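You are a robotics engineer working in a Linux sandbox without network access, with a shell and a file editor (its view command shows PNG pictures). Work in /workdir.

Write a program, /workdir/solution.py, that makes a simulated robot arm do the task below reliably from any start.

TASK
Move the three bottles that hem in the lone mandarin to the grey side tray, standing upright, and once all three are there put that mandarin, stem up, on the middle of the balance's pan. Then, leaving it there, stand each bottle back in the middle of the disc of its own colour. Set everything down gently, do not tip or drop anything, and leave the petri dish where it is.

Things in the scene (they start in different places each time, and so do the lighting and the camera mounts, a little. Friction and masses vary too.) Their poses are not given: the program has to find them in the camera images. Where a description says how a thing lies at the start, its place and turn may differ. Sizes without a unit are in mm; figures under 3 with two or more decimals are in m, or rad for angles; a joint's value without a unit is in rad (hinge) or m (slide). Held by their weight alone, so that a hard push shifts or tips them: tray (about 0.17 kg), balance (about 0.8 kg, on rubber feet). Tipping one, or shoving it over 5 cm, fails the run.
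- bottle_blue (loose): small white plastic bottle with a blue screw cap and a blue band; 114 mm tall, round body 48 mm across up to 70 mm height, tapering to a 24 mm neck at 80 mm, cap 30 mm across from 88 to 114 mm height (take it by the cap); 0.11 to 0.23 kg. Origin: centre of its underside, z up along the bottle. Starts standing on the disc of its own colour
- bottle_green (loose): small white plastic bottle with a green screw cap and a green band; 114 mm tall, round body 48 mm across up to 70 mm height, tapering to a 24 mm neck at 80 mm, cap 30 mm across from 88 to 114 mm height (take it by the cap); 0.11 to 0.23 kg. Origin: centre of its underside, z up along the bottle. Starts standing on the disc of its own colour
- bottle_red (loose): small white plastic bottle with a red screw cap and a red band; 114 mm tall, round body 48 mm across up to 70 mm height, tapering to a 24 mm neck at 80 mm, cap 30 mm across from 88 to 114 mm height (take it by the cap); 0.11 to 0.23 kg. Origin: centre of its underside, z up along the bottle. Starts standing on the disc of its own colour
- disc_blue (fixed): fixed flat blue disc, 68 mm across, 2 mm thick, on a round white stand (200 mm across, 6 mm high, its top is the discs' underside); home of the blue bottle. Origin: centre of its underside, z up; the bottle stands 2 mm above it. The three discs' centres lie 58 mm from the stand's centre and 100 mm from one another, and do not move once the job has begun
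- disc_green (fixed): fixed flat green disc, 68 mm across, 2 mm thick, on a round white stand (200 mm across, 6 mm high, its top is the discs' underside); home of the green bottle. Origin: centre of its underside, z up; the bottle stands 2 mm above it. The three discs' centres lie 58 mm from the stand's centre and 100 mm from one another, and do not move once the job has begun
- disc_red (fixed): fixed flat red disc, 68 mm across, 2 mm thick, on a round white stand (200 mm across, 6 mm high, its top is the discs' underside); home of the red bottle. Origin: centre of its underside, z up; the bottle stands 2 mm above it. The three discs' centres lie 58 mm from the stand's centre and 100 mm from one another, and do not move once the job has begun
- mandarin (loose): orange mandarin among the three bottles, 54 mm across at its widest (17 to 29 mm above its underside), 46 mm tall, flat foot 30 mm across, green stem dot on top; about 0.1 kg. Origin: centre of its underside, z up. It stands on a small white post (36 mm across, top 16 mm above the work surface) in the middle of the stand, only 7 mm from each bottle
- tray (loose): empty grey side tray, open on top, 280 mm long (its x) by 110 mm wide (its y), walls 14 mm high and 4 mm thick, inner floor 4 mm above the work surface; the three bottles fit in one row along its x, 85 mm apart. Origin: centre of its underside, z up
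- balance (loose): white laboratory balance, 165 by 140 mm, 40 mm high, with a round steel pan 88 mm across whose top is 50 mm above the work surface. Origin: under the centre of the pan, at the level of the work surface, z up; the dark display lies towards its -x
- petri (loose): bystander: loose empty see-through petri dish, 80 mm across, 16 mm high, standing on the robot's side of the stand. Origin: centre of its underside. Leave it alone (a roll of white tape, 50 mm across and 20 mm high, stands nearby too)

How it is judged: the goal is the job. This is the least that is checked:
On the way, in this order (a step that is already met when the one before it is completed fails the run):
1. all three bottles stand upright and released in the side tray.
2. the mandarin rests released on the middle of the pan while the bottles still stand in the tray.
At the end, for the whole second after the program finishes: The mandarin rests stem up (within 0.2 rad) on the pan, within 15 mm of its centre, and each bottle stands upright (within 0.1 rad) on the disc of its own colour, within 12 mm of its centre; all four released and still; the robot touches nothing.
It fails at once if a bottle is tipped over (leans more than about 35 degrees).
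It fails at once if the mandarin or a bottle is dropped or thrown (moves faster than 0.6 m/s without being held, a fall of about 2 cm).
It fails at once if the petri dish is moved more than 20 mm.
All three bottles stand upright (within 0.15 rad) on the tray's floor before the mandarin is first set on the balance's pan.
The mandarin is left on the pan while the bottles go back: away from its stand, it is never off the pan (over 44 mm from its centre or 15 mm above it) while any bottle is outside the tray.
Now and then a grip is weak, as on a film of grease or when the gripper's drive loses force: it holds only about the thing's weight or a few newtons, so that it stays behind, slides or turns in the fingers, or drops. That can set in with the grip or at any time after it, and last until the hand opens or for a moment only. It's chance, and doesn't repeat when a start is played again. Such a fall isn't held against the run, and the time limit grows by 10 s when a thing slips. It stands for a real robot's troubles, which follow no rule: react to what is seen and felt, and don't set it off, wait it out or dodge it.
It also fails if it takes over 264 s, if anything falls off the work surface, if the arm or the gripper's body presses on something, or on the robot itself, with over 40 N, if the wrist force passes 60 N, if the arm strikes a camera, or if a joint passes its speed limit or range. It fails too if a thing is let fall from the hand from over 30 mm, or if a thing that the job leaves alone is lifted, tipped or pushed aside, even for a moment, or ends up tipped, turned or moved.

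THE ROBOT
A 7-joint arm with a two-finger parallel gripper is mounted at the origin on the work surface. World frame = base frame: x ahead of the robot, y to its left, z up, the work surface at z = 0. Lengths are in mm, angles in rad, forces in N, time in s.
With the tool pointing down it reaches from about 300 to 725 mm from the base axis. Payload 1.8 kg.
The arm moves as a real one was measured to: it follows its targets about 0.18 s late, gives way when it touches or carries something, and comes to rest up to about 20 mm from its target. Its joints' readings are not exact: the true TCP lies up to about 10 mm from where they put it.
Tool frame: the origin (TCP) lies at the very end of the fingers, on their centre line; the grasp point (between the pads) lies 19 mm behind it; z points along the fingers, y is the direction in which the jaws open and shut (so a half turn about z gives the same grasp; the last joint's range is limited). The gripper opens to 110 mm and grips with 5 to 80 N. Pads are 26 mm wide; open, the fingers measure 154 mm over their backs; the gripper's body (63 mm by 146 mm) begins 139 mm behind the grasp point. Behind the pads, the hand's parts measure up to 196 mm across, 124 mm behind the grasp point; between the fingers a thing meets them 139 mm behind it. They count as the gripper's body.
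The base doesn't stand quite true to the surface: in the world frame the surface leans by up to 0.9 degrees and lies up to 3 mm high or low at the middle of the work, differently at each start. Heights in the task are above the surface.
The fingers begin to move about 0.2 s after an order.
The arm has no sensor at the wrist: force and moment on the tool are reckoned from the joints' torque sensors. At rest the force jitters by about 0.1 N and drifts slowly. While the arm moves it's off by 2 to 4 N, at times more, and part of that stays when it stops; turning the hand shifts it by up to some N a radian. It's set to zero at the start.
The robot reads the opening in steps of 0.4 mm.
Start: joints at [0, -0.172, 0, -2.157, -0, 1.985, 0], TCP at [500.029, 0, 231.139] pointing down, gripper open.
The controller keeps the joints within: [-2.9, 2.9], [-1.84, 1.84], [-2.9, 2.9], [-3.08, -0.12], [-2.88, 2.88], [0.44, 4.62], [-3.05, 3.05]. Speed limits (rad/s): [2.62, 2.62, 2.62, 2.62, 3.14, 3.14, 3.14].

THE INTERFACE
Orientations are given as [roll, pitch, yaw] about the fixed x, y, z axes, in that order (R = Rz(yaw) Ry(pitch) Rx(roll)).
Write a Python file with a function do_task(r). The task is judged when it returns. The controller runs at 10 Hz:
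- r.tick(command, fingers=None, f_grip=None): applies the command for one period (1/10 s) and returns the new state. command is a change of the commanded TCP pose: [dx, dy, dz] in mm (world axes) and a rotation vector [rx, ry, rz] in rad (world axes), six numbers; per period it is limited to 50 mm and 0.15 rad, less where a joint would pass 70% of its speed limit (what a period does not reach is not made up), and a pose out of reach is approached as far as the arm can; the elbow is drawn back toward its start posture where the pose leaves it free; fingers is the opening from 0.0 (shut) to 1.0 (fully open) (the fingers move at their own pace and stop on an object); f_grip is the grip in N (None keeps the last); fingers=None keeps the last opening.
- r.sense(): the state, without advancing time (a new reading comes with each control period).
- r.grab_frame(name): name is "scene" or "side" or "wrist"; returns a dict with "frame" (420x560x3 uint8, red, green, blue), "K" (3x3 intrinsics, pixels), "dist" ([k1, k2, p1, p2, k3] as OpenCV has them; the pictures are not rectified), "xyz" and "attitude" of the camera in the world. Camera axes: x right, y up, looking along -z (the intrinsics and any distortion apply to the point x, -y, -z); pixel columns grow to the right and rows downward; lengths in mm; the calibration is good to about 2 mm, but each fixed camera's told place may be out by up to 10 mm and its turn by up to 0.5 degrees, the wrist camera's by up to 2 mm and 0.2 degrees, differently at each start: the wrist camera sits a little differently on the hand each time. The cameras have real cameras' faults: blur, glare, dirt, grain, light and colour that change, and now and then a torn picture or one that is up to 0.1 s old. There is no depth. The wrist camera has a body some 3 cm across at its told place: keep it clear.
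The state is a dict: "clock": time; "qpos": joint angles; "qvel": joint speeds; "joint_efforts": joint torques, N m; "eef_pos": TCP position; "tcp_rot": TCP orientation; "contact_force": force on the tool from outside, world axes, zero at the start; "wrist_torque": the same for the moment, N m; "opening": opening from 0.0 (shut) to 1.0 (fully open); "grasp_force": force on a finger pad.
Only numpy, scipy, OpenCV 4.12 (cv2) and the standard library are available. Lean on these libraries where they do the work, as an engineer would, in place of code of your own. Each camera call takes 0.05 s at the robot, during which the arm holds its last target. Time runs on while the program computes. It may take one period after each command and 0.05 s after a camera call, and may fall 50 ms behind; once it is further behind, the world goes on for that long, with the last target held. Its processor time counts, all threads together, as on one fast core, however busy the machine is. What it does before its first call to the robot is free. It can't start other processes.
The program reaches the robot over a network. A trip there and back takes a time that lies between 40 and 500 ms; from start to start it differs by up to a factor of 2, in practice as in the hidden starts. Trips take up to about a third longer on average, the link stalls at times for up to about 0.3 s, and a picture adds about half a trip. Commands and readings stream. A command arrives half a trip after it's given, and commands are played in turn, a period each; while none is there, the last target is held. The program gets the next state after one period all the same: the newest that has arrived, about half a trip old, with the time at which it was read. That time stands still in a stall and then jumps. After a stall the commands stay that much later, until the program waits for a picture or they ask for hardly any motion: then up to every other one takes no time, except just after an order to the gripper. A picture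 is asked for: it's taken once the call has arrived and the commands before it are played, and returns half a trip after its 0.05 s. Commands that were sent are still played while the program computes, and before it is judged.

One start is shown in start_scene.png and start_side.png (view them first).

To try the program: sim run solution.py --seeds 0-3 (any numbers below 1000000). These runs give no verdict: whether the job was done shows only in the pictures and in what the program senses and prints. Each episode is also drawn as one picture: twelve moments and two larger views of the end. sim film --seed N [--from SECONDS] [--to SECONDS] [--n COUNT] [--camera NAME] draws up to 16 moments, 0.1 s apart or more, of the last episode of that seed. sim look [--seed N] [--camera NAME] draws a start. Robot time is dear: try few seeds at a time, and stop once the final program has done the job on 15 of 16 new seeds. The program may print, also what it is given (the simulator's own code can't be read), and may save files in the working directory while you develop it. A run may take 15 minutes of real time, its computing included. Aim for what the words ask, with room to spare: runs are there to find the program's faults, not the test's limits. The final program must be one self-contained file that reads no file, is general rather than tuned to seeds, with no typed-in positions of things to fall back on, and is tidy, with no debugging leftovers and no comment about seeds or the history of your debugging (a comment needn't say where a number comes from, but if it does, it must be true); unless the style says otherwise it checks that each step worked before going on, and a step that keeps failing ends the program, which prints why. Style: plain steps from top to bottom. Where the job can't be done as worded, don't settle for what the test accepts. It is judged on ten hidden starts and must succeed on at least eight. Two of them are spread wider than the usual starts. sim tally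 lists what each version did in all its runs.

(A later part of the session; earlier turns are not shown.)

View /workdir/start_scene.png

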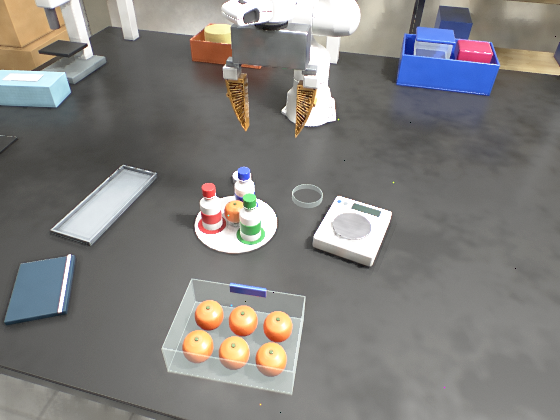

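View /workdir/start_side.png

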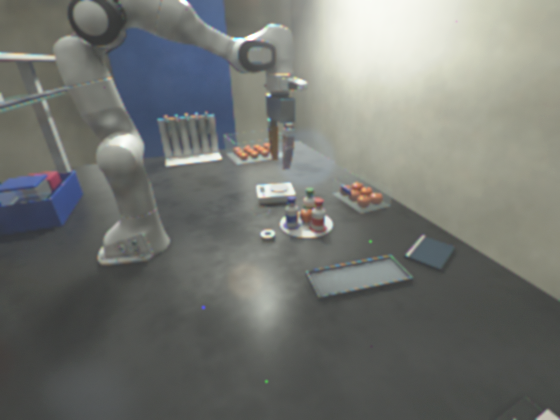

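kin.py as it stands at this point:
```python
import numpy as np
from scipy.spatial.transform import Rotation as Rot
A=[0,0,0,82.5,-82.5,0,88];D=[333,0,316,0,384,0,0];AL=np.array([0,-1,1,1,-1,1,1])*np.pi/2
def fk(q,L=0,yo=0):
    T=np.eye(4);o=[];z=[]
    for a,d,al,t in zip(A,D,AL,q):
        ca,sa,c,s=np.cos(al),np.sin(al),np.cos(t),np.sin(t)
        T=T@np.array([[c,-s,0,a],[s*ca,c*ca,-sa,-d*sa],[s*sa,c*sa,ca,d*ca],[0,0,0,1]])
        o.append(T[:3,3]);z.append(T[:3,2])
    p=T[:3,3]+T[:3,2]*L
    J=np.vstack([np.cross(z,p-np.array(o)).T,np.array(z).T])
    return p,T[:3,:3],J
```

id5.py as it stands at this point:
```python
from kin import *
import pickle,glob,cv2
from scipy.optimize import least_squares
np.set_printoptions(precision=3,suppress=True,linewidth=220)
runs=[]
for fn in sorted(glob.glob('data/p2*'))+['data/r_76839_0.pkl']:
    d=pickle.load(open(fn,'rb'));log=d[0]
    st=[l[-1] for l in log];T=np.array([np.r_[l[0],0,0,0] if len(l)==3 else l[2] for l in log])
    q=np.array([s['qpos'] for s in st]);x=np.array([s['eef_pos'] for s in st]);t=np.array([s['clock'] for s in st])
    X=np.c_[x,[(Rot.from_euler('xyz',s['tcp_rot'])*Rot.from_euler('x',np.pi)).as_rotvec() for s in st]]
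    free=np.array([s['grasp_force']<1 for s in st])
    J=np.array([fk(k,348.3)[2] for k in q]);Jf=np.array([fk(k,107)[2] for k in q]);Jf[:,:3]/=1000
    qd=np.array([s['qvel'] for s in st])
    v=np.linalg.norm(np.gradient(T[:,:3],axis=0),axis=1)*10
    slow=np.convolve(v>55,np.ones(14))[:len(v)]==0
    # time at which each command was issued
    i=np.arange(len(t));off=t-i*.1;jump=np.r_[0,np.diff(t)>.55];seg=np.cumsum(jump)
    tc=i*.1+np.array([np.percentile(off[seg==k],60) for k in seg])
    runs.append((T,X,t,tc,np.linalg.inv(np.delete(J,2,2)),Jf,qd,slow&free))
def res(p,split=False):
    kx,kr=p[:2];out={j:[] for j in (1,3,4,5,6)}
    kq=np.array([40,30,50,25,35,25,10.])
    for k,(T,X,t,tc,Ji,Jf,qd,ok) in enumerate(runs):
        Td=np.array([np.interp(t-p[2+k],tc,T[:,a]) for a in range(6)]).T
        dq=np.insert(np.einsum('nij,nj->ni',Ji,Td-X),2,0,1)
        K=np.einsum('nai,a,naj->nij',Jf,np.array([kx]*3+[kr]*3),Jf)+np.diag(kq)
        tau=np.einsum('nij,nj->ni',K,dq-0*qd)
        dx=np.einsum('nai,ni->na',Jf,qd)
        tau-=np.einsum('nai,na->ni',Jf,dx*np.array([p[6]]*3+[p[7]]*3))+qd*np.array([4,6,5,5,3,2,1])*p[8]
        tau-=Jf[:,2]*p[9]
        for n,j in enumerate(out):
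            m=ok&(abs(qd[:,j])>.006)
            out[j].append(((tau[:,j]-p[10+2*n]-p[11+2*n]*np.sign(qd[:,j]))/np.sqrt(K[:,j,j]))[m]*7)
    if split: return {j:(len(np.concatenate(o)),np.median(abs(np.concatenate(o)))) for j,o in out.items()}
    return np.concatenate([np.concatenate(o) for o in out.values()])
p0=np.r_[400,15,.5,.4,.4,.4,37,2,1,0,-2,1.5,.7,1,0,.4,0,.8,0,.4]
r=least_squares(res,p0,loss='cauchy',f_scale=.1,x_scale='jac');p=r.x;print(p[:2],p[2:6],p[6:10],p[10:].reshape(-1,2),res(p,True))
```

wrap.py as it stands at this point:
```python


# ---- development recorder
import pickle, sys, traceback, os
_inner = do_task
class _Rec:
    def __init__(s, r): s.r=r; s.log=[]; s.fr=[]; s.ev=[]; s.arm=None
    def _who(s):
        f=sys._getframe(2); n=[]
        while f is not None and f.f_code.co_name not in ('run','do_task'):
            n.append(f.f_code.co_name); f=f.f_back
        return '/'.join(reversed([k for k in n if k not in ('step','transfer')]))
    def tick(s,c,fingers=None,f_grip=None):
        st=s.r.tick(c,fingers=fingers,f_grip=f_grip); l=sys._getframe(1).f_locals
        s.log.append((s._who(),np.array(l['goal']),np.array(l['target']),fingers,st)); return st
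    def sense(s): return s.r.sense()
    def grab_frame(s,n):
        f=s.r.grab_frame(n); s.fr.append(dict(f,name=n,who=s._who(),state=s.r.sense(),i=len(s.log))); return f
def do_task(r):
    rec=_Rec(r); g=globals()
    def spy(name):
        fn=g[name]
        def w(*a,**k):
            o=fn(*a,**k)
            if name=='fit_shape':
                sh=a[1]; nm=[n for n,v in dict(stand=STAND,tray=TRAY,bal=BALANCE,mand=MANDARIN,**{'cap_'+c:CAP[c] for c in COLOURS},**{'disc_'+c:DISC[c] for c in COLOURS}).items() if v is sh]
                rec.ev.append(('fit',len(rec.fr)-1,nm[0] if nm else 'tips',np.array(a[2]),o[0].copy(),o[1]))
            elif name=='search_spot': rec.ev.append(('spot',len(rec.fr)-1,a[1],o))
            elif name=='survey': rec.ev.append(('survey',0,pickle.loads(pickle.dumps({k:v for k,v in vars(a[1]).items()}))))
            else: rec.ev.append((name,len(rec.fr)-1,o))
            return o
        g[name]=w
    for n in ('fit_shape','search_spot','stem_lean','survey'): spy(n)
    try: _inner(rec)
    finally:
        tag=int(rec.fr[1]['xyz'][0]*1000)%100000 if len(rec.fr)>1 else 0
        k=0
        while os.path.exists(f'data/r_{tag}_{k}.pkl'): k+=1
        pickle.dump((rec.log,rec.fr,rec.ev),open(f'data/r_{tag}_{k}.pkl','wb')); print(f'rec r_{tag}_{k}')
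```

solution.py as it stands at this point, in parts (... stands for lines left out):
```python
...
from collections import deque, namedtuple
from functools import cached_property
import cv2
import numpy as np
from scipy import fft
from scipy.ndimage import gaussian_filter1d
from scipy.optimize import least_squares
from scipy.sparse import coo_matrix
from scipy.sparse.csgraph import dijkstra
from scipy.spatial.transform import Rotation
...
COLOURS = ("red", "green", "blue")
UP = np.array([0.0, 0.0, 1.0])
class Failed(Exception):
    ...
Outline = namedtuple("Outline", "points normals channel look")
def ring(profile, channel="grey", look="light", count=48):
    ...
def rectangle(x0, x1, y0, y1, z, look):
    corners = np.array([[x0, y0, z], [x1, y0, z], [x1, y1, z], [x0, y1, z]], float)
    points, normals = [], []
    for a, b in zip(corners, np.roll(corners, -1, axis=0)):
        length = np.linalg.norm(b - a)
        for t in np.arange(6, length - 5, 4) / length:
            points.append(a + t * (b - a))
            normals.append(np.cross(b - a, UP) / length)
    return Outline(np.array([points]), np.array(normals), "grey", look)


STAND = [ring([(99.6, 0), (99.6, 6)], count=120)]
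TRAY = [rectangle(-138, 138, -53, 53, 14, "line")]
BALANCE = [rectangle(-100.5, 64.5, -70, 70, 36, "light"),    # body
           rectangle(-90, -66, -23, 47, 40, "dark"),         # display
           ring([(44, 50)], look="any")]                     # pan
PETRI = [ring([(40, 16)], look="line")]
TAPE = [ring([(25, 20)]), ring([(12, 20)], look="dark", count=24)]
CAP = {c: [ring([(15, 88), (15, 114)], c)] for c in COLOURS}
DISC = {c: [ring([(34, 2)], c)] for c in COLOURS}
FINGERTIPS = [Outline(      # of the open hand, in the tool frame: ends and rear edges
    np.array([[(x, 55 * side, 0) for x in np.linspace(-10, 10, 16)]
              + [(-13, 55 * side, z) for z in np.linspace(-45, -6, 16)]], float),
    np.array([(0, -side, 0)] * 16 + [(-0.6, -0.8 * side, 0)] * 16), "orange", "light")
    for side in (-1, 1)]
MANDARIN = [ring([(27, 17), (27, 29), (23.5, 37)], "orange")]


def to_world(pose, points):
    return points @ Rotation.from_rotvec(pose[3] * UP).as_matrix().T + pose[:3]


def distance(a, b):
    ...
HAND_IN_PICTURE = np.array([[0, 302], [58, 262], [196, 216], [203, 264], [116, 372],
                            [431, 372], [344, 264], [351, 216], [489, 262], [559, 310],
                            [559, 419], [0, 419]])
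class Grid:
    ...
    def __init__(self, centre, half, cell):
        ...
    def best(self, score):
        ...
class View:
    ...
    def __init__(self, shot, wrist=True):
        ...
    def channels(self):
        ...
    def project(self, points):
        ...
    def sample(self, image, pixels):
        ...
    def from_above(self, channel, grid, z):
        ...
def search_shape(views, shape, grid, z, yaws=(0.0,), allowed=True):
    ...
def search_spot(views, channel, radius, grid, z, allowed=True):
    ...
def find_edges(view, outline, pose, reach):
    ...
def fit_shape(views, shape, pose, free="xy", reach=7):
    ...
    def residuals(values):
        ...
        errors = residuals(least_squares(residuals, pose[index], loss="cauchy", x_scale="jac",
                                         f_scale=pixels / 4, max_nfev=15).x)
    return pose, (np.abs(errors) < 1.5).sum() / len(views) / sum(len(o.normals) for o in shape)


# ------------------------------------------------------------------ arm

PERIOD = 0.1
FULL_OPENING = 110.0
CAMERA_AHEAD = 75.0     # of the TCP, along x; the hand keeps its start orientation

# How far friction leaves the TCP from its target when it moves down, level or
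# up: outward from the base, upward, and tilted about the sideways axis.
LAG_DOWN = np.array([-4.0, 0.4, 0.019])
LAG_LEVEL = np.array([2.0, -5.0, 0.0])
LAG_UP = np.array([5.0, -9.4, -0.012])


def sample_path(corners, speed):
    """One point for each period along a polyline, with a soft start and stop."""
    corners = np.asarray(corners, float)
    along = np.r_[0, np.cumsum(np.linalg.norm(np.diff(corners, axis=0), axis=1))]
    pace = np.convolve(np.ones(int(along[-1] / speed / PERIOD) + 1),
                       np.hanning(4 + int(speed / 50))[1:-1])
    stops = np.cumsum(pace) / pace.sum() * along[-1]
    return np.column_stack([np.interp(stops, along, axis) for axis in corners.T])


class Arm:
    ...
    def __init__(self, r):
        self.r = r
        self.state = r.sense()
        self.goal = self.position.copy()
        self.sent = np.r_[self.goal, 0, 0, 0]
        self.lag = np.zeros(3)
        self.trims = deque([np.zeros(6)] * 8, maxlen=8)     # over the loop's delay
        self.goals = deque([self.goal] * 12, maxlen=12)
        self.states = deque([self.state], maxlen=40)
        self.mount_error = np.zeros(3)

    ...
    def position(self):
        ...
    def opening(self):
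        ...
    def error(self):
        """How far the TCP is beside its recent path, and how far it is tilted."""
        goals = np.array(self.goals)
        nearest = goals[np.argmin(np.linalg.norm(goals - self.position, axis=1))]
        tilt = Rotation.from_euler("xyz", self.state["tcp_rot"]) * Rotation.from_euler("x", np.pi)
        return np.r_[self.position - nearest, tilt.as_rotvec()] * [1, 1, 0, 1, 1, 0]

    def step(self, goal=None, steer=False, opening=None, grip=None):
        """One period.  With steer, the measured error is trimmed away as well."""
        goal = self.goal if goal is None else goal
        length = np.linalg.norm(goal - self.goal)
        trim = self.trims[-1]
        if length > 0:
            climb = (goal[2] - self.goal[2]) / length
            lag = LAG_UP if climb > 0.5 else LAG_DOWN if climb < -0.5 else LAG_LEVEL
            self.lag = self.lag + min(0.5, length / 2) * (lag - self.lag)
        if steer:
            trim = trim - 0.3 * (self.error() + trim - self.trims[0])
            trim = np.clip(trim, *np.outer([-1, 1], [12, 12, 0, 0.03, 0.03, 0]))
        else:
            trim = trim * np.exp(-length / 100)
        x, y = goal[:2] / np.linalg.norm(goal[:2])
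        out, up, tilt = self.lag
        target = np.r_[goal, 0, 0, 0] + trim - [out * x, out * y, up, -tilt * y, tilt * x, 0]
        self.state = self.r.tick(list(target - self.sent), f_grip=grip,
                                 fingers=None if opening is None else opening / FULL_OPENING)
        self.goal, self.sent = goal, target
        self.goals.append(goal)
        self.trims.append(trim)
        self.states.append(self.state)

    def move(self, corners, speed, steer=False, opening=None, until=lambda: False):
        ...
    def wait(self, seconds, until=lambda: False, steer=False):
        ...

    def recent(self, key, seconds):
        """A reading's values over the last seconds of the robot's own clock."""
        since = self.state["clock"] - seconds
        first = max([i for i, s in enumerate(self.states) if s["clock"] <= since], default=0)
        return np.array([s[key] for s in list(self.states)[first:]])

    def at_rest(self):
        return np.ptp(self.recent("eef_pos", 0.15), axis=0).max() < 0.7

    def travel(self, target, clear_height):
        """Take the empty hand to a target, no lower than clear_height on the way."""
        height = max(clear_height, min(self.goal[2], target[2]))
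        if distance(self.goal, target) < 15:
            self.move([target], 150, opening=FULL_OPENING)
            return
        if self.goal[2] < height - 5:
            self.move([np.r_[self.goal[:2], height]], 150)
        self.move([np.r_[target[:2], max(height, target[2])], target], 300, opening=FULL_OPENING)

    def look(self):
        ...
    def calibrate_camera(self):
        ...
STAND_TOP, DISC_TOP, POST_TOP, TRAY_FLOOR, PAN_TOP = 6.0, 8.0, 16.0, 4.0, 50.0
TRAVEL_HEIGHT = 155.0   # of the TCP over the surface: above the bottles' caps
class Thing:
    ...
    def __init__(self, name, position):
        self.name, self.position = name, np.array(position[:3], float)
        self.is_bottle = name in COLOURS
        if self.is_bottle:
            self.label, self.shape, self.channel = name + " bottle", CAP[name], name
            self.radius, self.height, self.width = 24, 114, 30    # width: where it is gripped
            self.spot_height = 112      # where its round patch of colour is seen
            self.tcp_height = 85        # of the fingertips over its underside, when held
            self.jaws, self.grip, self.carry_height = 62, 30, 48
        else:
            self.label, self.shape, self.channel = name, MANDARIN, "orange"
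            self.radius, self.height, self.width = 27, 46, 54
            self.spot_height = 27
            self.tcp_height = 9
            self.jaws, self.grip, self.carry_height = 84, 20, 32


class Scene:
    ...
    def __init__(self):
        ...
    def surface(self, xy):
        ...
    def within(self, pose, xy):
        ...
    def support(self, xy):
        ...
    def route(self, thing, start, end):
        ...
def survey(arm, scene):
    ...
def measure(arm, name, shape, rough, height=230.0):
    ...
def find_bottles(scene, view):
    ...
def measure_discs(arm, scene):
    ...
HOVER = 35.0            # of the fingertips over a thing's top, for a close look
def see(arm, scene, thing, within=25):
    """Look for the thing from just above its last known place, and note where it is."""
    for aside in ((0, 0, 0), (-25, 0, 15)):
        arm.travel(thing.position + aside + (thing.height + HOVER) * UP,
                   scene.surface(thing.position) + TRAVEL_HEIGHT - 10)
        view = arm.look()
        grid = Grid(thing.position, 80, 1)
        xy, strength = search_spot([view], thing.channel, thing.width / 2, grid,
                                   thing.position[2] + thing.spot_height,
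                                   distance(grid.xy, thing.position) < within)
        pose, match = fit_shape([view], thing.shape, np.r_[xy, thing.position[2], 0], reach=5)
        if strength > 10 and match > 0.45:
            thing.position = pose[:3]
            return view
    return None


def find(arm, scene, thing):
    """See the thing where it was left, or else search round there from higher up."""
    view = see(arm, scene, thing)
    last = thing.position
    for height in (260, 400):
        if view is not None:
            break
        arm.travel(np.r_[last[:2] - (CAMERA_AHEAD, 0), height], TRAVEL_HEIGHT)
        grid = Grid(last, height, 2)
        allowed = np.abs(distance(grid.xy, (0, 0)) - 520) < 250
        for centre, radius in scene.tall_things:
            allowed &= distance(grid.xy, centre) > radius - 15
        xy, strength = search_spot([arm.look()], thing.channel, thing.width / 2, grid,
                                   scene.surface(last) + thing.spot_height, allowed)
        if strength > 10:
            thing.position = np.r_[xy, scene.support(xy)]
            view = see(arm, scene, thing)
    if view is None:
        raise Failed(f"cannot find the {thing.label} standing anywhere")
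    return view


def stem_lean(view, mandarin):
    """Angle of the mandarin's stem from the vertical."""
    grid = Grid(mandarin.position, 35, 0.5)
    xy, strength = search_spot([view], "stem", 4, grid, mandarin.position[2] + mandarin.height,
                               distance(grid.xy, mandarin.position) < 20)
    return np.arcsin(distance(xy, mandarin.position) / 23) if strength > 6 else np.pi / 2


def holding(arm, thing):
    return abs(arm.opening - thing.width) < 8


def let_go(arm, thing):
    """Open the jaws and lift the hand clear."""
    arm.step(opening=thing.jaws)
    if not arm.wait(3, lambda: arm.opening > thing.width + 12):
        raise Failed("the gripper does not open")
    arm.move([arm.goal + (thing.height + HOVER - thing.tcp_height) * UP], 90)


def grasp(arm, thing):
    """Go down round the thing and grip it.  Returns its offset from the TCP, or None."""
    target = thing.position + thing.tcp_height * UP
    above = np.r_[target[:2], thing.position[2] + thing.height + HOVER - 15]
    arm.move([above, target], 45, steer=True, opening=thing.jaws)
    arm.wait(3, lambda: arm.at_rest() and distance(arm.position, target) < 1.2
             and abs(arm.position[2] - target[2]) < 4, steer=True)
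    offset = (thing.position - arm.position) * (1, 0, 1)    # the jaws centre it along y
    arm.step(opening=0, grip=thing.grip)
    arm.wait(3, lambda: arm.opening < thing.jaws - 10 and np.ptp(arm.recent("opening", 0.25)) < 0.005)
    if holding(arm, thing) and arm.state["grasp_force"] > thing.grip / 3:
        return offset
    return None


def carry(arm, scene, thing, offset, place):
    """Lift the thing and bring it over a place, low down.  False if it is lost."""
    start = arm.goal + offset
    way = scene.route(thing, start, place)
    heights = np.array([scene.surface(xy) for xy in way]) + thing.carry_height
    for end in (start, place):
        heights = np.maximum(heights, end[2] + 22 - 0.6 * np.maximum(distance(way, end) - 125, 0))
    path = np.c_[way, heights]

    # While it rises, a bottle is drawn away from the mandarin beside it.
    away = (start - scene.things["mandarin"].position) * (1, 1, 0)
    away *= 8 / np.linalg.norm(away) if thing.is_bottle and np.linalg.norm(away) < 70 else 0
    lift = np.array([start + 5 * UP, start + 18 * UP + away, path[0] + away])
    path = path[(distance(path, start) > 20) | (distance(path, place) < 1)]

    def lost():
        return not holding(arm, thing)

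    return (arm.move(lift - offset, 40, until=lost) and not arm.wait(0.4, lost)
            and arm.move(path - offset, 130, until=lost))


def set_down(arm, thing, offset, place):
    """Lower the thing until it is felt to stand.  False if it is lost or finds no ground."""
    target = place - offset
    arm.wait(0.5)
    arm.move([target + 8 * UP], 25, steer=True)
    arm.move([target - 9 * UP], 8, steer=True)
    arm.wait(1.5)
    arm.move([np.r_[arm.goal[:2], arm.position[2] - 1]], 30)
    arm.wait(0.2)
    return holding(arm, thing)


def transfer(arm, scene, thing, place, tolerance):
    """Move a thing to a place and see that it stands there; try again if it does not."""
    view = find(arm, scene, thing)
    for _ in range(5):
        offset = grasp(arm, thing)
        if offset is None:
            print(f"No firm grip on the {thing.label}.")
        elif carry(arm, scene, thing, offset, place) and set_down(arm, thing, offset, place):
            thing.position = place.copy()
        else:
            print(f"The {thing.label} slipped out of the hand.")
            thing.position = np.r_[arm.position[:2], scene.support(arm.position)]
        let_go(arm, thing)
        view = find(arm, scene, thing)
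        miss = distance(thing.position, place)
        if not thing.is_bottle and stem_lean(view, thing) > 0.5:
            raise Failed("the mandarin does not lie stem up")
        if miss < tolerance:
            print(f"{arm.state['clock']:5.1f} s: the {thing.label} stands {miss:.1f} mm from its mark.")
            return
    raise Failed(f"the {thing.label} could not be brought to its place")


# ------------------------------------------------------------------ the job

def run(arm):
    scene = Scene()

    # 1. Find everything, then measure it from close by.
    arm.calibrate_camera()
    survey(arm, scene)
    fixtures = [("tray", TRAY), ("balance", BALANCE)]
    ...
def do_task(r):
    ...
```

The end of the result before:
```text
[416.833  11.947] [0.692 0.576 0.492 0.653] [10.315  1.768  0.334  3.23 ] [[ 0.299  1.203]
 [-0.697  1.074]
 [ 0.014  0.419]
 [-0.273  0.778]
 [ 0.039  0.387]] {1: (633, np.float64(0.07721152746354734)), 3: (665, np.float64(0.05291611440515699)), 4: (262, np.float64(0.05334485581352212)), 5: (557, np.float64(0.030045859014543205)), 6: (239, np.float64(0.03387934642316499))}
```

```bash
cd /workdir; cat > id6.py <<'E'
from kin import *
import pickle,glob
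from scipy.optimize import least_squares
np.set_printoptions(precision=2,suppress=True,linewidth=220)
# quasi-static replay of the commands; compared with the readings when the arm is slow
exec(open('id5.py').read().split('def res')[0])
idx=[0,1,3,4,5,6];KQ=np.array([40,30,25,35,25,10.]);DQ=np.array([4,6,5,3,2,1.])
def sim(P,k,delay):
    T,X,t,tc,Ji,Jf,qd,ok=runs[k];N=len(P);Jf=Jf[:,:,idx]
    ts=np.arange(t[0],t[-1],.1);n=np.clip(np.searchsorted(t,ts),0,len(t)-1)
    Td=np.array([np.interp(ts-delay,tc,T[:,a]) for a in range(6)]).T
    Q=QS[k];qc=Q[n]+np.einsum('nij,nj->ni',Ji[n],Td-X[n])
    q=np.tile(Q[0],(N,1));out=[];f=np.c_[P[:,2:8]];b=np.c_[np.zeros(N),P[:,8:10],np.zeros(N),P[:,10],np.zeros(N)]
    for i,m in enumerate(n):
        J=Jf[m];A=J[:3].T@J[:3];B=J[3:].T@J[3:]
        K=P[:,0,None,None]*A+P[:,1,None,None]*B+np.diag(KQ);H=K+(20*A+2*B+np.diag(DQ)*.6)/.1
        rhs=np.einsum('nij,nj->ni',K,qc[i]-q)-b-J[2]*(P[:,11,None]+(0 if FR[k][m] else 1.7));d=np.zeros_like(q)
        for it in range(12):
            for j in range(6):
                u=rhs[:,j]-(H[:,j]*d).sum(1)+H[:,j,j]*d[:,j];d[:,j]=np.sign(u)*np.maximum(abs(u)-f[:,j],0)/H[:,j,j]
        q=q+d;out.append(q)
    out=np.array(out);i=np.clip(np.round((t-t[0])/.1).astype(int),0,len(ts)-1)
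    e=np.einsum('nij,npj->pni',np.linalg.inv(Ji),out[i]-Q[:,None])
    v=np.linalg.norm(np.gradient(X[:,:3],axis=0),axis=1)*10;vc=np.linalg.norm(np.gradient(T[:,:3],axis=0),axis=1)*10
    m=ok&(v<8)&(np.convolve(vc>8,np.ones(5))[:len(v)]==0)&(np.convolve(~FR[k],np.ones(25))[:len(v)]==0)
    return (e[:,m]*[1,.3,1,100,200,0]).reshape(N,-1)
QS=[];FR=[]
for fn in sorted(glob.glob('data/p2*'))+['data/r_76839_0.pkl']:
    st=[l[-1] for l in pickle.load(open(fn,'rb'))[0]];QS.append(np.array([s['qpos'] for s in st])[:,idx]);FR.append(np.array([s['grasp_force']<1 for s in st]))
F=lambda P:np.hstack([sim(P,k,d) for k,d in enumerate((.62,.5,.42,.58))])
p=np.array([410,13,.15,1.2,1.07,.42,.78,.39,.3,-.7,-.27,3.23]);h=np.array([10,.5]+[.03]*9+[.05])
for it in range(6):
    R=F(np.vstack([p,p+np.diag(h)]));r=R[0];Jm=((R[1:]-r)).T;w=1/(1+r**2)**.5
    print(p,r.reshape(-1,6).std(0),np.median(abs(r.reshape(-1,6)),0),len(r)//6)
    p=p-h*np.linalg.solve((Jm.T*w)@Jm+.3*np.eye(12),(Jm.T*w)@r)
E
time python3 id6.py
```

```text
[410.    13.     0.15   1.2    1.07   0.42   0.78   0.39   0.3   -0.7   -0.27   3.23] [0.586 0.324 0.566 0.252 0.294 0.   ] [0.366 0.166 0.527 0.156 0.219 0.   ] 234
[449.689  13.182   0.124   1.214   1.091   0.518   0.806   0.402   0.29   -0.704  -0.243   3.246] [0.478 0.341 0.477 0.213 0.192 0.   ] [0.334 0.292 0.306 0.163 0.114 0.   ] 234
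[469.742  13.529   0.111   1.24    1.104   0.549   0.811   0.417   0.276  -0.701  -0.241   3.279] [0.448 0.347 0.461 0.222 0.181 0.   ] [0.296 0.311 0.285 0.198 0.119 0.   ] 234
[483.185  13.925   0.104   1.264   1.116   0.558   0.814   0.438   0.262  -0.696  -0.242   3.314] [0.438 0.345 0.454 0.225 0.182 0.   ] [0.286 0.31  0.276 0.199 0.113 0.   ] 234
[493.486  14.279   0.101   1.283   1.127   0.562   0.817   0.46    0.252  -0.69   -0.243   3.345] [0.433 0.343 0.448 0.225 0.183 0.   ] [0.28  0.304 0.272 0.201 0.114 0.   ] 234
[501.897  14.627   0.1     1.298   1.136   0.564   0.82    0.483   0.245  -0.685  -0.244   3.372] [0.43  0.341 0.444 0.224 0.184 0.   ] [0.27  0.299 0.277 0.189 0.112 0.   ] 234

real	0m24.143s
user	0m24.366s
sys	0m0.196s
```

```bash
cd /workdir; cat > t4.py <<'E'
import pickle,cv2,numpy as np
from solution import *
log,fr,ev=pickle.load(open('data/r_76839_0.pkl','rb'))
me=[e[4][:3]-e[3][:3] for e in ev if e[0]=='fit' and e[2]=='tips'][-1]
sh=dict(mand=MANDARIN,**{'cap_'+c:CAP[c] for c in COLOURS})
cols=[]
for k in (8,9,11,20,14,15):
    f=fr[k];v=View(dict(f,xyz=f['xyz']-me));e=[e for e in ev if e[0]=='fit' and e[1]==k][0];o=sh[e[2]][0]
    P=v.project(to_world(e[4],o.points.reshape(-1,3)));c=P.mean(0).astype(int);h=42
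    a=cv2.resize(v.rgb[c[1]-h:c[1]+h,c[0]-h:c[0]+h,::-1].astype('u1'),None,fx=4,fy=4)
    b=cv2.cvtColor(cv2.resize(np.clip(v.channels[o.channel][c[1]-h:c[1]+h,c[0]-h:c[0]+h]*1.6,0,255).astype('u1'),None,fx=4,fy=4),8)
    for p in P: cv2.circle(b,tuple(int(x) for x in np.rint((p-c+h+.5)*4-.5)),1,(255,0,255),-1)
    cols.append(np.vstack([a,b]))
cv2.imwrite('m0.png',np.hstack(cols))
E
python3 t4.py; python3 an.py r_76839_0 106.2 109
```

View /workdir/m0.png

```text
946 106.3 set_down/move [ 590.4 -397.    53.9] e [-0.2  1.3  5.3] z 59.2 tilt [7.  1.8] off [ 7.9 -4.  -0.4] F [ 0.2 -0.2  2.2] 49.8 19.9
947 106.4 set_down/move [ 590.4 -397.    53.1] e [-0.2  1.3  6. ] z 59.1 tilt [7.3 1.6] off [ 8.  -4.2 -0.4] F [ 0.  -0.5  2.3] 49.8 19.9
948 106.5 set_down/move [ 590.4 -397.    52.3] e [-0.2  1.4  6.6] z 58.9 tilt [7.7 1.6] off [ 8.1 -4.3 -0.4] F [-0.4 -0.3  2.9] 49.8 19.9
949 106.6 set_down/move [ 590.4 -397.    51.6] e [-0.1  1.4  7.1] z 58.6 tilt [8.  1.4] off [ 8.1 -4.5 -0.4] F [-0.4 -0.6  2.9] 49.8 19.9
950 106.7 set_down/move [ 590.4 -397.    50.8] e [-0.   1.5  7.4] z 58.2 tilt [8.3 1.2] off [ 8.1 -4.7 -0.4] F [-1.  -0.4  2.4] 49.8 19.9
951 106.8 set_down/move [ 590.4 -397.    50. ] e [0.1 1.5 7.6] z 57.7 tilt [8.5 1. ] off [ 8.  -4.8 -0.4] F [-1.   0.   2.7] 49.8 19.9
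952 106.9 set_down/move [ 590.4 -397.    49.2] e [0.3 1.5 7.7] z 56.9 tilt [8.6 0.7] off [ 7.9 -4.9 -0.4] F [-0.8  0.3  2.5] 49.8 19.9
953 107.0 set_down/move [ 590.4 -397.    48.5] e [0.5 1.5 7.6] z 56.1 tilt [8.7 0.3] off [ 7.8 -5.1 -0.4] F [-0.5  0.8  2.8] 49.8 19.9
954 107.1 set_down/move [ 590.4 -397.    48.1] e [0.8 1.5 7.1] z 55.2 tilt [ 8.7 -0.1] off [ 7.7 -5.2 -0.4] F [-0.7  0.6  3. ] 49.8 19.9
955 107.2 set_down/wait [ 590.4 -397.    48.1] e [1.2 1.5 6. ] z 54.1 tilt [ 8.6 -0.7] off [ 7.7 -5.2 -0.4] F [-0.5  0.5  3.4] 49.8 19.9
956 107.3 set_down/wait [ 590.4 -397.    48.1] e [1.5 1.5 5.4] z 53.5 tilt [ 8.4 -1.2] off [ 7.7 -5.2 -0.4] F [-1.2  0.7  3.1] 49.8 19.9
957 107.4 set_down/wait [ 590.4 -397.    48.1] e [1.8 1.4 4.6] z 52.7 tilt [ 8.2 -1.8] off [ 7.7 -5.2 -0.4] F [-0.5  0.9  2.5] 49.8 19.9
958 107.5 set_down/wait [ 590.4 -397.    48.1] e [2.  1.4 4. ] z 52.1 tilt [ 8.  -2.1] off [ 7.7 -5.2 -0.4] F [-0.7  1.2  2.2] 49.8 19.9
959 107.5 set_down/wait [ 590.4 -397.    48.1] e [2.2 1.3 3.4] z 51.5 tilt [ 7.9 -2.4] off [ 7.7 -5.2 -0.4] F [-0.6  1.2  2.1] 49.8 20.0
960 107.7 set_down/wait [ 590.4 -397.    48.1] e [2.6 1.  3.1] z 51.2 tilt [ 6.8 -3.3] off [ 7.7 -5.2 -0.4] F [-0.3  1.1  2.1] 49.8 19.9
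961 107.8 set_down/wait [ 590.4 -397.    48.1] e [2.7 0.8 3.1] z 51.2 tilt [ 6.3 -3.7] off [ 7.7 -5.2 -0.4] F [-0.3  1.3  2.3] 49.8 19.9
962 107.9 set_down/wait [ 590.4 -397.    48.1] e [2.8 0.7 3.1] z 51.2 tilt [ 6.1 -3.9] off [ 7.7 -5.2 -0.4] F [-0.4  1.2  2.3] 49.8 19.9
963 108.0 set_down/wait [ 590.4 -397.    48.1] e [2.8 0.7 3.1] z 51.2 tilt [ 6.1 -4. ] off [ 7.7 -5.2 -0.4] F [-0.6  1.4  2.3] 49.8 19.9
964 108.1 set_down/wait [ 590.4 -397.    48.1] e [2.8 0.7 3.1] z 51.2 tilt [ 6.1 -4. ] off [ 7.7 -5.2 -0.4] F [-0.6  1.5  2.2] 49.8 19.9
965 108.2 set_down/wait [ 590.4 -397.    48.1] e [2.8 0.7 3.1] z 51.2 tilt [ 6.1 -4. ] off [ 7.7 -5.2 -0.4] F [-0.7  1.4  2.5] 49.8 19.9
966 108.3 set_down/wait [ 590.4 -397.    48.1] e [2.8 0.7 3.1] z 51.2 tilt [ 6.1 -4.1] off [ 7.7 -5.2 -0.4] F [-0.6  1.4  2.3] 49.8 19.9
967 108.3 set_down/wait [ 590.4 -397.    48.1] e [2.8 0.7 3.1] z 51.2 tilt [ 6.1 -4.1] off [ 7.7 -5.2 -0.4] F [-0.5  1.4  2.4] 49.8 19.9
968 108.5 set_down/wait [ 590.4 -397.    48.1] e [2.8 0.7 3.1] z 51.2 tilt [ 6.1 -4.1] off [ 7.7 -5.2 -0.4] F [-0.5  1.3  2.4] 49.8 19.9
969 108.6 set_down/wait [ 590.4 -397.    48.1] e [2.8 0.7 3.1] z 51.2 tilt [ 6.1 -4.1] off [ 7.7 -5.2 -0.4] F [-0.5  1.3  2.4] 49.8 19.9
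970 108.7 set_down/move [ 590.4 -397.    49.1] e [2.8 0.7 2. ] z 51.2 tilt [ 6.1 -4.2] off [ 3.9 -2.7  4.5] F [-0.6  1.4  2.5] 49.8 19.9
971 108.7 set_down/move [ 590.4 -397.    50.2] e [2.8 0.7 1. ] z 51.2 tilt [ 6.1 -4.2] off [ 2.  -1.4  7. ] F [-0.6  1.4  2.4] 49.8 19.9
972 108.9 set_down/wait [ 590.4 -397.    50.2] e [2.8 0.6 1. ] z 51.2 tilt [ 6.1 -4.2] off [ 2.  -1.4  7. ] F [-0.4  1.4  2.5] 49.8 19.9
973 109.0 set_down/wait [ 590.4 -397.    50.2] e [2.8 0.6 1. ] z 51.2 tilt [ 6.1 -4.2] off [ 2.  -1.4  7. ] F [-0.6  1.4  2.6] 49.8 19.9
```

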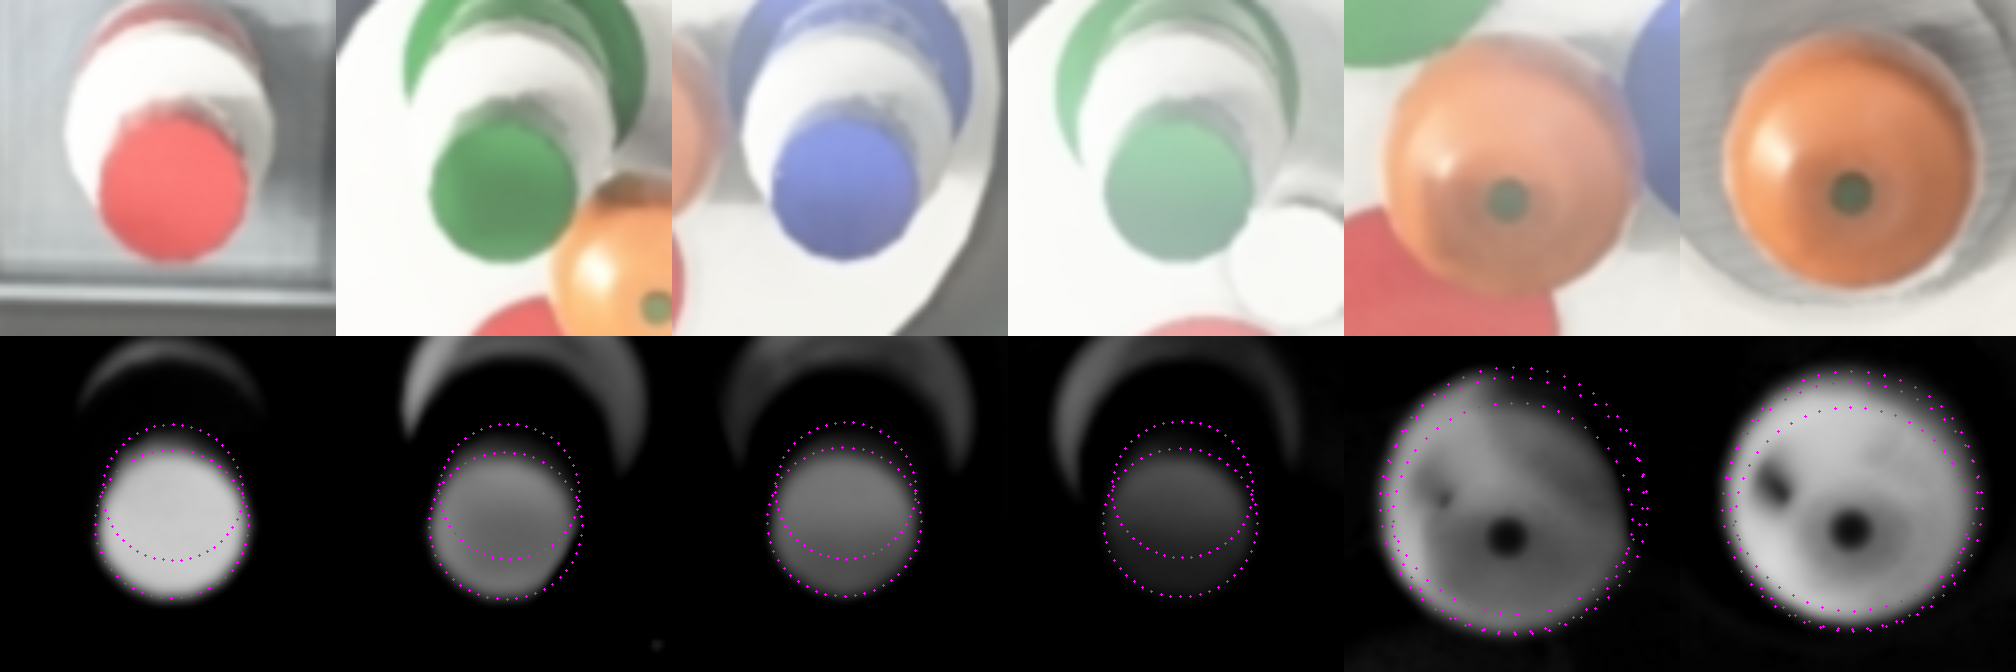

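```bash
cd /workdir; python3 - <<'E'
s=open('solution.py').read()
def rep(a,b):
    global s
    assert s.count(a)==1,a
    s=s.replace(a,b)
def between(a,b,new):
    global s
    i=s.index(a);j=s.index(b,i);s=s[:i]+new+s[j:]
rep('ring([(15, 88), (15, 114)], c)','ring([(14.8, 114)], c)')
rep('[(27, 17), (27, 29), (23.5, 37)]','[(25.8, 17), (25.8, 29), (23, 37)]')
between('# How far friction leaves','def sample_path','''# The arm's links: length, offset and twist (modified Denavit-Hartenberg).
LINKS = [(0, 333, 0), (0, 0, -90), (0, 316, 90), (82.5, 0, 90),
         (-82.5, 384, -90), (0, 0, 90), (88, 0, 90)]
FLANGE, TCP = 107.0, 348.3      # along the last joint's axis
JOINTS = [0, 1, 3, 4, 5, 6]     # the third one only swings the elbow and is left out

# The arm behaves as springs that pull its joints against dry friction.
# These values reproduce its recorded motion (SI units).
JOINT_STIFFNESS = np.array([40, 30, 25, 35, 25, 10])
FLANGE_STIFFNESS = np.array([500, 500, 500, 15, 15, 15])
FRICTION = np.array([0.1, 1.3, 1.13, 0.56, 0.82, 0.45])
TORQUE_BIAS = np.array([0, 0.25, -0.69, 0, -0.24, 0])
HAND_SAG = 3.37                 # weight that the controller does not make up for


def jacobians(angles):
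    """Jacobians of the TCP (in mm) and of the flange (in m)."""
    frame, origins, axes = np.eye(4), [], []
    for (length, offset, twist), angle in zip(LINKS, angles):
        c, s = np.cos(angle), np.sin(angle)
        ct, st = np.cos(np.radians(twist)), np.sin(np.radians(twist))
        frame = frame @ [[c, -s, 0, length], [s * ct, c * ct, -st, -offset * st],
                         [s * st, c * st, ct, offset * ct], [0, 0, 0, 1]]
        origins.append(frame[:3, 3])
        axes.append(frame[:3, 2])
    return [np.hstack([scale * np.cross(axes, origins[-1] + reach * axes[-1] - origins),
                       axes])[JOINTS].T for reach, scale in ((TCP, 1), (FLANGE, 1e-3))]


''')
rep('np.hanning(4 + int(speed / 50))','np.hanning(4 + int(speed / 40))')
rep('''        self.lag = np.zeros(3)
''','''        self.drag = np.zeros(6)     # which way each joint is being pulled, -1 to 1
        self.load = 0.0             # weight in the hand
''')
between('    def step(self','        self.state = self.r.tick','''    def step(self, goal=None, steer=False, opening=None, grip=None):
        """One period.  With steer, the measured error is worked off as well."""
        goal = self.goal if goal is None else goal
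        tcp, flange = jacobians(self.state["qpos"])
        wanted = np.r_[goal - self.goal, 0, 0, 0]
        trim = self.trims[-1] * np.exp(-distance(goal, self.goal) / 50)
        if steer:
            error = self.error()
            wanted -= 0.3 * error
            limit = np.array([4, 4, 0, 0.015, 0.015, 0])
            trim = np.clip(trim - TG * (error + trim - self.trims[0]), -limit, limit)
        self.drag = np.clip(self.drag + np.linalg.solve(tcp, wanted) / 0.001, -1, 1)
        torque = FRICTION * self.drag + TORQUE_BIAS + flange[2] * (HAND_SAG + self.load)
        stiffness = flange.T * FLANGE_STIFFNESS @ flange + np.diag(JOINT_STIFFNESS)
        target = np.r_[goal, 0, 0, 0] + trim + tcp @ np.linalg.solve(stiffness, torque)
''')
rep('PERIOD = 0.1\n','PERIOD = 0.1\nTG = 0.05\n')
open('solution.py','w').write(s)
E
cat > simarm.py <<'E'
import numpy as np,solution as S
from kin import *
from collections import deque
np.set_printoptions(precision=1,suppress=True,linewidth=200)
idx=[0,1,3,4,5,6];KQ=np.array([40,30,25,35,25,10.]);DQ=np.array([4,6,5,3,2,1.]);R0=Rot.from_euler('x',np.pi)
class R:
    def __init__(s,lag,rng):
        s.q=np.array([0,-0.172,0,-2.157,0,1.985,0]);s.qc=s.q.copy();s.x=np.r_[fk(s.q,348.3)[0],0,0,0];s.t=0;s.load=0;s.v=np.zeros(6)
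        s.f=S.FRICTION*(1+.08*rng.normal(size=6));s.b=S.TORQUE_BIAS+.04*rng.normal(size=6)*[1,2,2,1,1,0]
        s.buf=deque([s.st()]*lag,maxlen=lag)
    def st(s):
        p,Rm,J=fk(s.q,348.3);return dict(clock=s.t,qpos=s.q.copy(),eef_pos=p,tcp_rot=Rot.from_matrix(Rm).as_euler('xyz'),opening=1)
    def sense(s): return s.buf[0]
    def tick(s,c,fingers=None,f_grip=None):
        s.x=s.x+c;Rd=(Rot.from_rotvec(s.x[3:])*R0).as_matrix()
        for k in range(3):
            p,Rm,J=fk(s.qc,348.3);s.qc[idx]+=np.linalg.solve(J[:,idx],np.r_[s.x[:3]-p,Rot.from_matrix(Rd@Rm.T).as_rotvec()])
        J=fk(s.q,107)[2][:,idx];J[:3]/=1000;A=J[:3].T@J[:3];B=J[3:].T@J[3:];K=500*A+15*B+np.diag(KQ);M=4*A+.03*B+np.diag([.3,.5,.1,.05,.05,.03]);dt=.05
        H=K+(30*A+2*B+np.diag(DQ)*.8)/dt+M/dt**2
        for sub in range(2):
            rhs=K@(s.qc-s.q)[idx]-s.b-J[2]*(3.37+s.load)+M@s.v/dt**2;d=s.v.copy()
            for it in range(15):
                for j in range(6):
                    u=rhs[j]-H[j]@d+H[j,j]*d[j];d[j]=np.sign(u)*max(abs(u)-s.f[j],0)/H[j,j]
            s.q[idx]+=d;s.v=d
        s.t+=.1;s.buf.append(s.st());return s.buf[0]
for tg in (0,.04,.1):
  S.TG=tg
  for lag in (3,7):
    rng=np.random.default_rng(0);E=[]
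    for n in range(14):
        r=R(lag,rng);a=S.Arm(r);P=lambda:(lambda rr,th:np.array([rr*np.cos(th),rr*np.sin(th),0]))(rng.uniform(380,730),rng.uniform(-.6,.6))
        a.travel(P()+[0,0,160],155);p=P();a.travel(p+[0,0,160],155);a.wait(1.0)
        p[:2]+=rng.normal(size=2)*2
        a.move([p+[0,0,145],p+[0,0,96]],45,steer=True);a.wait(.3+lag*.1,steer=True);e1=np.r_[a.position-a.goal,a.error()[3:5]*1000]
        r.load=rng.uniform(1.1,2.3);a.load=1.7;a.move([a.goal+[0,0,40]],40);a.wait(.8);e2=np.r_[a.position-a.goal,a.error()[3:5]*1000]
        p=P();a.move([p+[0,0,136]],130);a.wait(.3);a.move([p+[0,0,102]],30,steer=True);a.move([p+[0,0,96]],10,steer=True);a.wait(.1+lag*.1,steer=True);e3=np.r_[a.position-a.goal,a.error()[3:5]*1000]
        E.append(np.r_[e1,e2,e3])
    print(tg,lag,'rms',np.sqrt(np.mean(np.square(E),0)),'max',np.abs(E).max(0))
E
time python3 simarm.py
```

```text
0 3 rms [0.5 0.3 0.5 0.6 0.9 0.6 0.3 0.9 0.6 1.8 0.5 0.3 0.5 0.8 1. ] max [1.  0.7 0.8 1.3 2.  1.3 0.6 1.9 1.1 3.5 0.9 0.6 0.9 2.  2. ]
0 7 rms [0.5 0.3 0.5 0.7 1.1 0.8 0.3 1.  1.  1.9 0.6 0.2 0.5 0.8 1. ] max [1.  0.5 0.8 1.3 1.9 1.7 0.7 2.  2.4 3.7 1.3 0.5 0.9 2.2 1.9]
0.04 3 rms [0.3 0.3 0.6 0.6 0.7 0.6 0.3 0.9 0.6 2.  0.2 0.3 0.5 0.9 0.5] max [0.4 0.7 1.2 1.4 1.4 1.1 0.5 1.9 1.1 3.5 0.5 0.7 0.9 2.  1. ]
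0.04 7 rms [0.5 0.3 0.5 0.7 1.7 0.8 0.5 1.  1.3 2.4 0.5 0.3 0.9 0.8 0.7] max [1.  0.6 0.9 1.9 3.9 1.3 1.2 2.  3.  4.9 1.4 0.6 2.6 1.7 1.3]
0.1 3 rms [0.2 0.2 0.7 0.9 0.5 0.7 0.3 0.9 0.8 2.3 0.2 0.2 0.5 0.5 0.5] max [0.4 0.5 1.3 2.6 1.1 1.3 0.6 1.9 1.8 4.2 0.5 0.7 1.  1.4 1.1]
0.1 7 rms [0.5 0.2 0.6 0.6 1.6 0.9 0.5 1.  1.4 2.5 0.6 0.3 0.9 0.7 0.8] max [1.1 0.5 0.8 2.  4.2 1.4 1.2 2.  3.  4.5 1.4 0.8 2.7 2.  2. ]

real	0m33.295s
user	0m33.149s
sys	0m0.170s
```

```bash
cd /workdir; python3 - <<'E'
s=open('solution.py').read()
def rep(a,b):
    global s
    assert s.count(a)==1,a
    s=s.replace(a,b)
def between(a,b,new):
    global s
    i=s.index(a);j=s.index(b,i);s=s[:i]+new+s[j:]
rep('TG = 0.05\n','')
rep("        self.trims = deque([np.zeros(6)] * 8, maxlen=8)     # over the loop's delay\n","        self.trim = np.zeros(6)     # what the model of the arm has been seen to miss\n")
rep("        trim = self.trims[-1] * np.exp","        self.trim *= np.exp")
rep("trim = np.clip(trim - TG * (error + trim - self.trims[0]), -limit, limit)","self.trim = np.clip(self.trim - 0.03 * error, -limit, limit)")
rep("+ trim + tcp","+ self.trim + tcp")
rep("        self.trims.append(trim)\n","")
rep("self.jaws, self.grip, self.carry_height = 62, 30, 48","self.jaws, self.grip, self.weight, self.carry_height = 62, 30, 1.7, 48")
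rep("self.jaws, self.grip, self.carry_height = 84, 20, 32","self.jaws, self.grip, self.weight, self.carry_height = 84, 20, 1.0, 42")
rep('''            thing.position = pose[:3]
            return view
    return None
''','''            thing.position = pose[:3]
            if not thing.is_bottle:
                see_stem(view, thing)
            return True
    return False


def see_stem(view, mandarin):
    """Note whether the stem is up.  If it is, it marks the centre better than the rim does."""
    grid = Grid(mandarin.position, 35, 0.5)
    xy, strength = search_spot([view], "stem", 4, grid, mandarin.position[2] + mandarin.height,
                               distance(grid.xy, mandarin.position) < 20)
    mandarin.upright = strength > 6 and distance(xy, mandarin.position) < 6
    if mandarin.upright:
        mandarin.position[:2] = xy
''')
rep('''        self.is_bottle = name in COLOURS
''','''        self.is_bottle = name in COLOURS
        self.upright = True
''')
between('def find(arm','def carry(','''def find(arm, scene, thing):
    """See the thing where it was left, or else search round there from higher up."""
    if see(arm, scene, thing):
        return
    last = thing.position
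    for height in (260, 400):
        arm.travel(np.r_[last[:2] - (CAMERA_AHEAD, 0), height], TRAVEL_HEIGHT)
        grid = Grid(last, height, 2)
        allowed = np.abs(distance(grid.xy, (0, 0)) - 520) < 250
        for centre, radius in scene.tall_things:
            allowed &= distance(grid.xy, centre) > radius - 15
        xy, strength = search_spot([arm.look()], thing.channel, thing.width / 2, grid,
                                   scene.surface(last) + thing.spot_height, allowed)
        thing.position = np.r_[xy, scene.support(xy)]
        if strength > 10 and see(arm, scene, thing):
            return
    raise Failed(f"cannot find the {thing.label} standing anywhere")


def holding(arm, thing):
    return thing.width - 9 < arm.opening < thing.width + 4


def let_go(arm, thing):
    """Open the jaws and lift the hand clear."""
    arm.load = 0.0
    arm.step(opening=thing.jaws)
    if not arm.wait(3, lambda: arm.opening > thing.width + 6):
        raise Failed("the gripper does not open")
    arm.move([arm.goal + (thing.height + HOVER - thing.tcp_height) * UP], 100)


def grasp(arm, thing):
    """Go down round the thing and grip it.  Returns its offset from the TCP, or None."""
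    target = thing.position + thing.tcp_height * UP
    above = np.r_[target[:2], thing.position[2] + thing.height + HOVER - 15]
    arm.move([above, target], 50, steer=True, opening=thing.jaws)
    arm.wait(2, lambda: np.linalg.norm(arm.position - target) < 2, steer=True)
    arm.step(opening=0, grip=thing.grip)
    arm.wait(3, lambda: arm.opening < thing.jaws - 10 and arm.steady("opening", 0.15, 0.005))
    if not holding(arm, thing) or arm.state["grasp_force"] < thing.grip / 3:
        return None
    arm.load = thing.weight
    return (thing.position - arm.position) * (1, 0, 1)      # the jaws centre it along y


''')
between('    def at_rest','    def travel','''    def steady(self, key, seconds, tolerance):
        return np.ptp(self.recent(key, seconds), axis=0).max() < tolerance

''')
between('def set_down','def transfer','''def set_down(arm, thing, offset, place):
    """Lower the thing until it is felt to stand.  False if it is lost or finds no ground.

    It may have slid down in the fingers, so the touch may come early.
    """
    target = place - offset
    arm.wait(0.3)
    free_forces = list(arm.recent("contact_force", 0.5)[:, 2])

    def push():
        return arm.recent("contact_force", 0.1)[:, 2].min() - np.median(free_forces)

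    def touched():
        if push() < 2.2:
            free_forces.append(arm.state["contact_force"][2])
        early = arm.position[2] - target[2] > 4
        return push() > (3 if early else 2.2) or not holding(arm, thing)

    def blocked():
        return arm.position[2] - arm.goal[2] > 3 and arm.steady("eef_pos", 0.5, 0.7)

    for depth, speed in ((-6, 35), (8, 10), (16, 10), (24, 10)):
        low = target - depth * UP
        while arm.goal[2] > low[2] + 0.1:
            felt = not arm.move([low], speed, steer=True, until=touched)
            if not felt and depth > 0:
                felt = arm.wait(0.8, touched)
            if not holding(arm, thing):
                return False
            expected = arm.position[2] - target[2] < 4
            if felt and expected or (felt or depth > 0) and arm.wait(1.2, blocked):
                arm.relax()
                return True
            if felt:    # a false alarm: the force reading has shifted
                free_forces = list(arm.recent("contact_force", 0.5)[:, 2])
    return False


''')
rep('''    def travel(self''','''    def relax(self):
        """Stop pressing: stay at the height that the hand has come to."""
        self.goal = np.r_[self.goal[:2], self.position[2]]
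        self.drag = np.zeros(6)

    def travel(self''')
rep("    view = find(arm, scene, thing)\n    for _","    find(arm, scene, thing)\n    for _")
rep("        view = find(arm, scene, thing)\n","        find(arm, scene, thing)\n")
rep("if not thing.is_bottle and stem_lean(view, thing) > 0.5:","if not thing.upright:")
rep('''        if distance(self.goal, target) < 15:
''','''        if np.linalg.norm(self.goal - target) < 8:
            self.step(opening=FULL_OPENING)
            return
        if distance(self.goal, target) < 15:
''')
open('solution.py','w').write(s)
w=open('wrap.py').read().replace("'stem_lean',","")
open('wrap.py','w').write(w)
E
cat solution.py wrap.py > dev.py; time sim run dev.py --seeds 0,8,24
```

```text
seed 0: ran (139.97 s, 0.55 s of it while the program computed)
  peaks (forces smoothed over 0.04 s; joint_speed as a share of its limit): {'wrist_N': 4.75, 'joint_speed': 0.35}
  printed:
     31.7 s: the red bottle stands 1.3 mm from its mark.
     47.2 s: the green bottle stands 1.4 mm from its mark.
    No firm grip on the blue bottle.
     70.1 s: the blue bottle stands 1.5 mm from its mark.
     88.2 s: the mandarin stands 1.7 mm from its mark.
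    106.8 s: the blue bottle stands 2.0 mm from its mark.
    122.6 s: the green bottle stands 0.8 mm from its mark.
    138.4 s: the red bottle stands 1.2 mm from its mark.
    The job is done.
    rec r_60944_0
seed 8: ran (154.09 s, 0.47 s of it while the program computed)
  peaks (forces smoothed over 0.04 s; joint_speed as a share of its limit): {'wrist_N': 5.87, 'joint_speed': 0.26}
  printed:
     35.9 s: the green bottle stands 2.3 mm from its mark.
     55.4 s: the red bottle stands 1.4 mm from its mark.
     74.5 s: the blue bottle stands 0.9 mm from its mark.
     93.9 s: the mandarin stands 0.4 mm from its mark.
    114.5 s: the blue bottle stands 3.6 mm from its mark.
    133.9 s: the red bottle stands 1.3 mm from its mark.
    152.4 s: the green bottle stands 3.2 mm from its mark.
    The job is done.
    rec r_6_0
seed 24: ran (143.99 s, 0.5 s of it while the program computed)
  peaks (forces smoothed over 0.04 s; joint_speed as a share of its limit): {'wrist_N': 4.22, 'joint_speed': 0.31}
  printed:
     33.3 s: the blue bottle stands 3.1 mm from its mark.
     50.8 s: the red bottle stands 1.2 mm from its mark.
     69.2 s: the green bottle stands 2.7 mm from its mark.
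     87.8 s: the mandarin stands 1.9 mm from its mark.
    107.7 s: the green bottle stands 1.7 mm from its mark.
    124.9 s: the red bottle stands 1.3 mm from its mark.
    142.4 s: the blue bottle stands 0.7 mm from its mark.
    The job is done.
    rec r_67780_0
seed 0 drawn, picture: /workdir/pics/film_9_0.png
seed 8 drawn, picture: /workdir/pics/film_9_8.png
seed 24 drawn, picture: /workdir/pics/film_9_24.png
3 run

real	4m7.295s
user	0m0.060s
sys	0m0.020s
```

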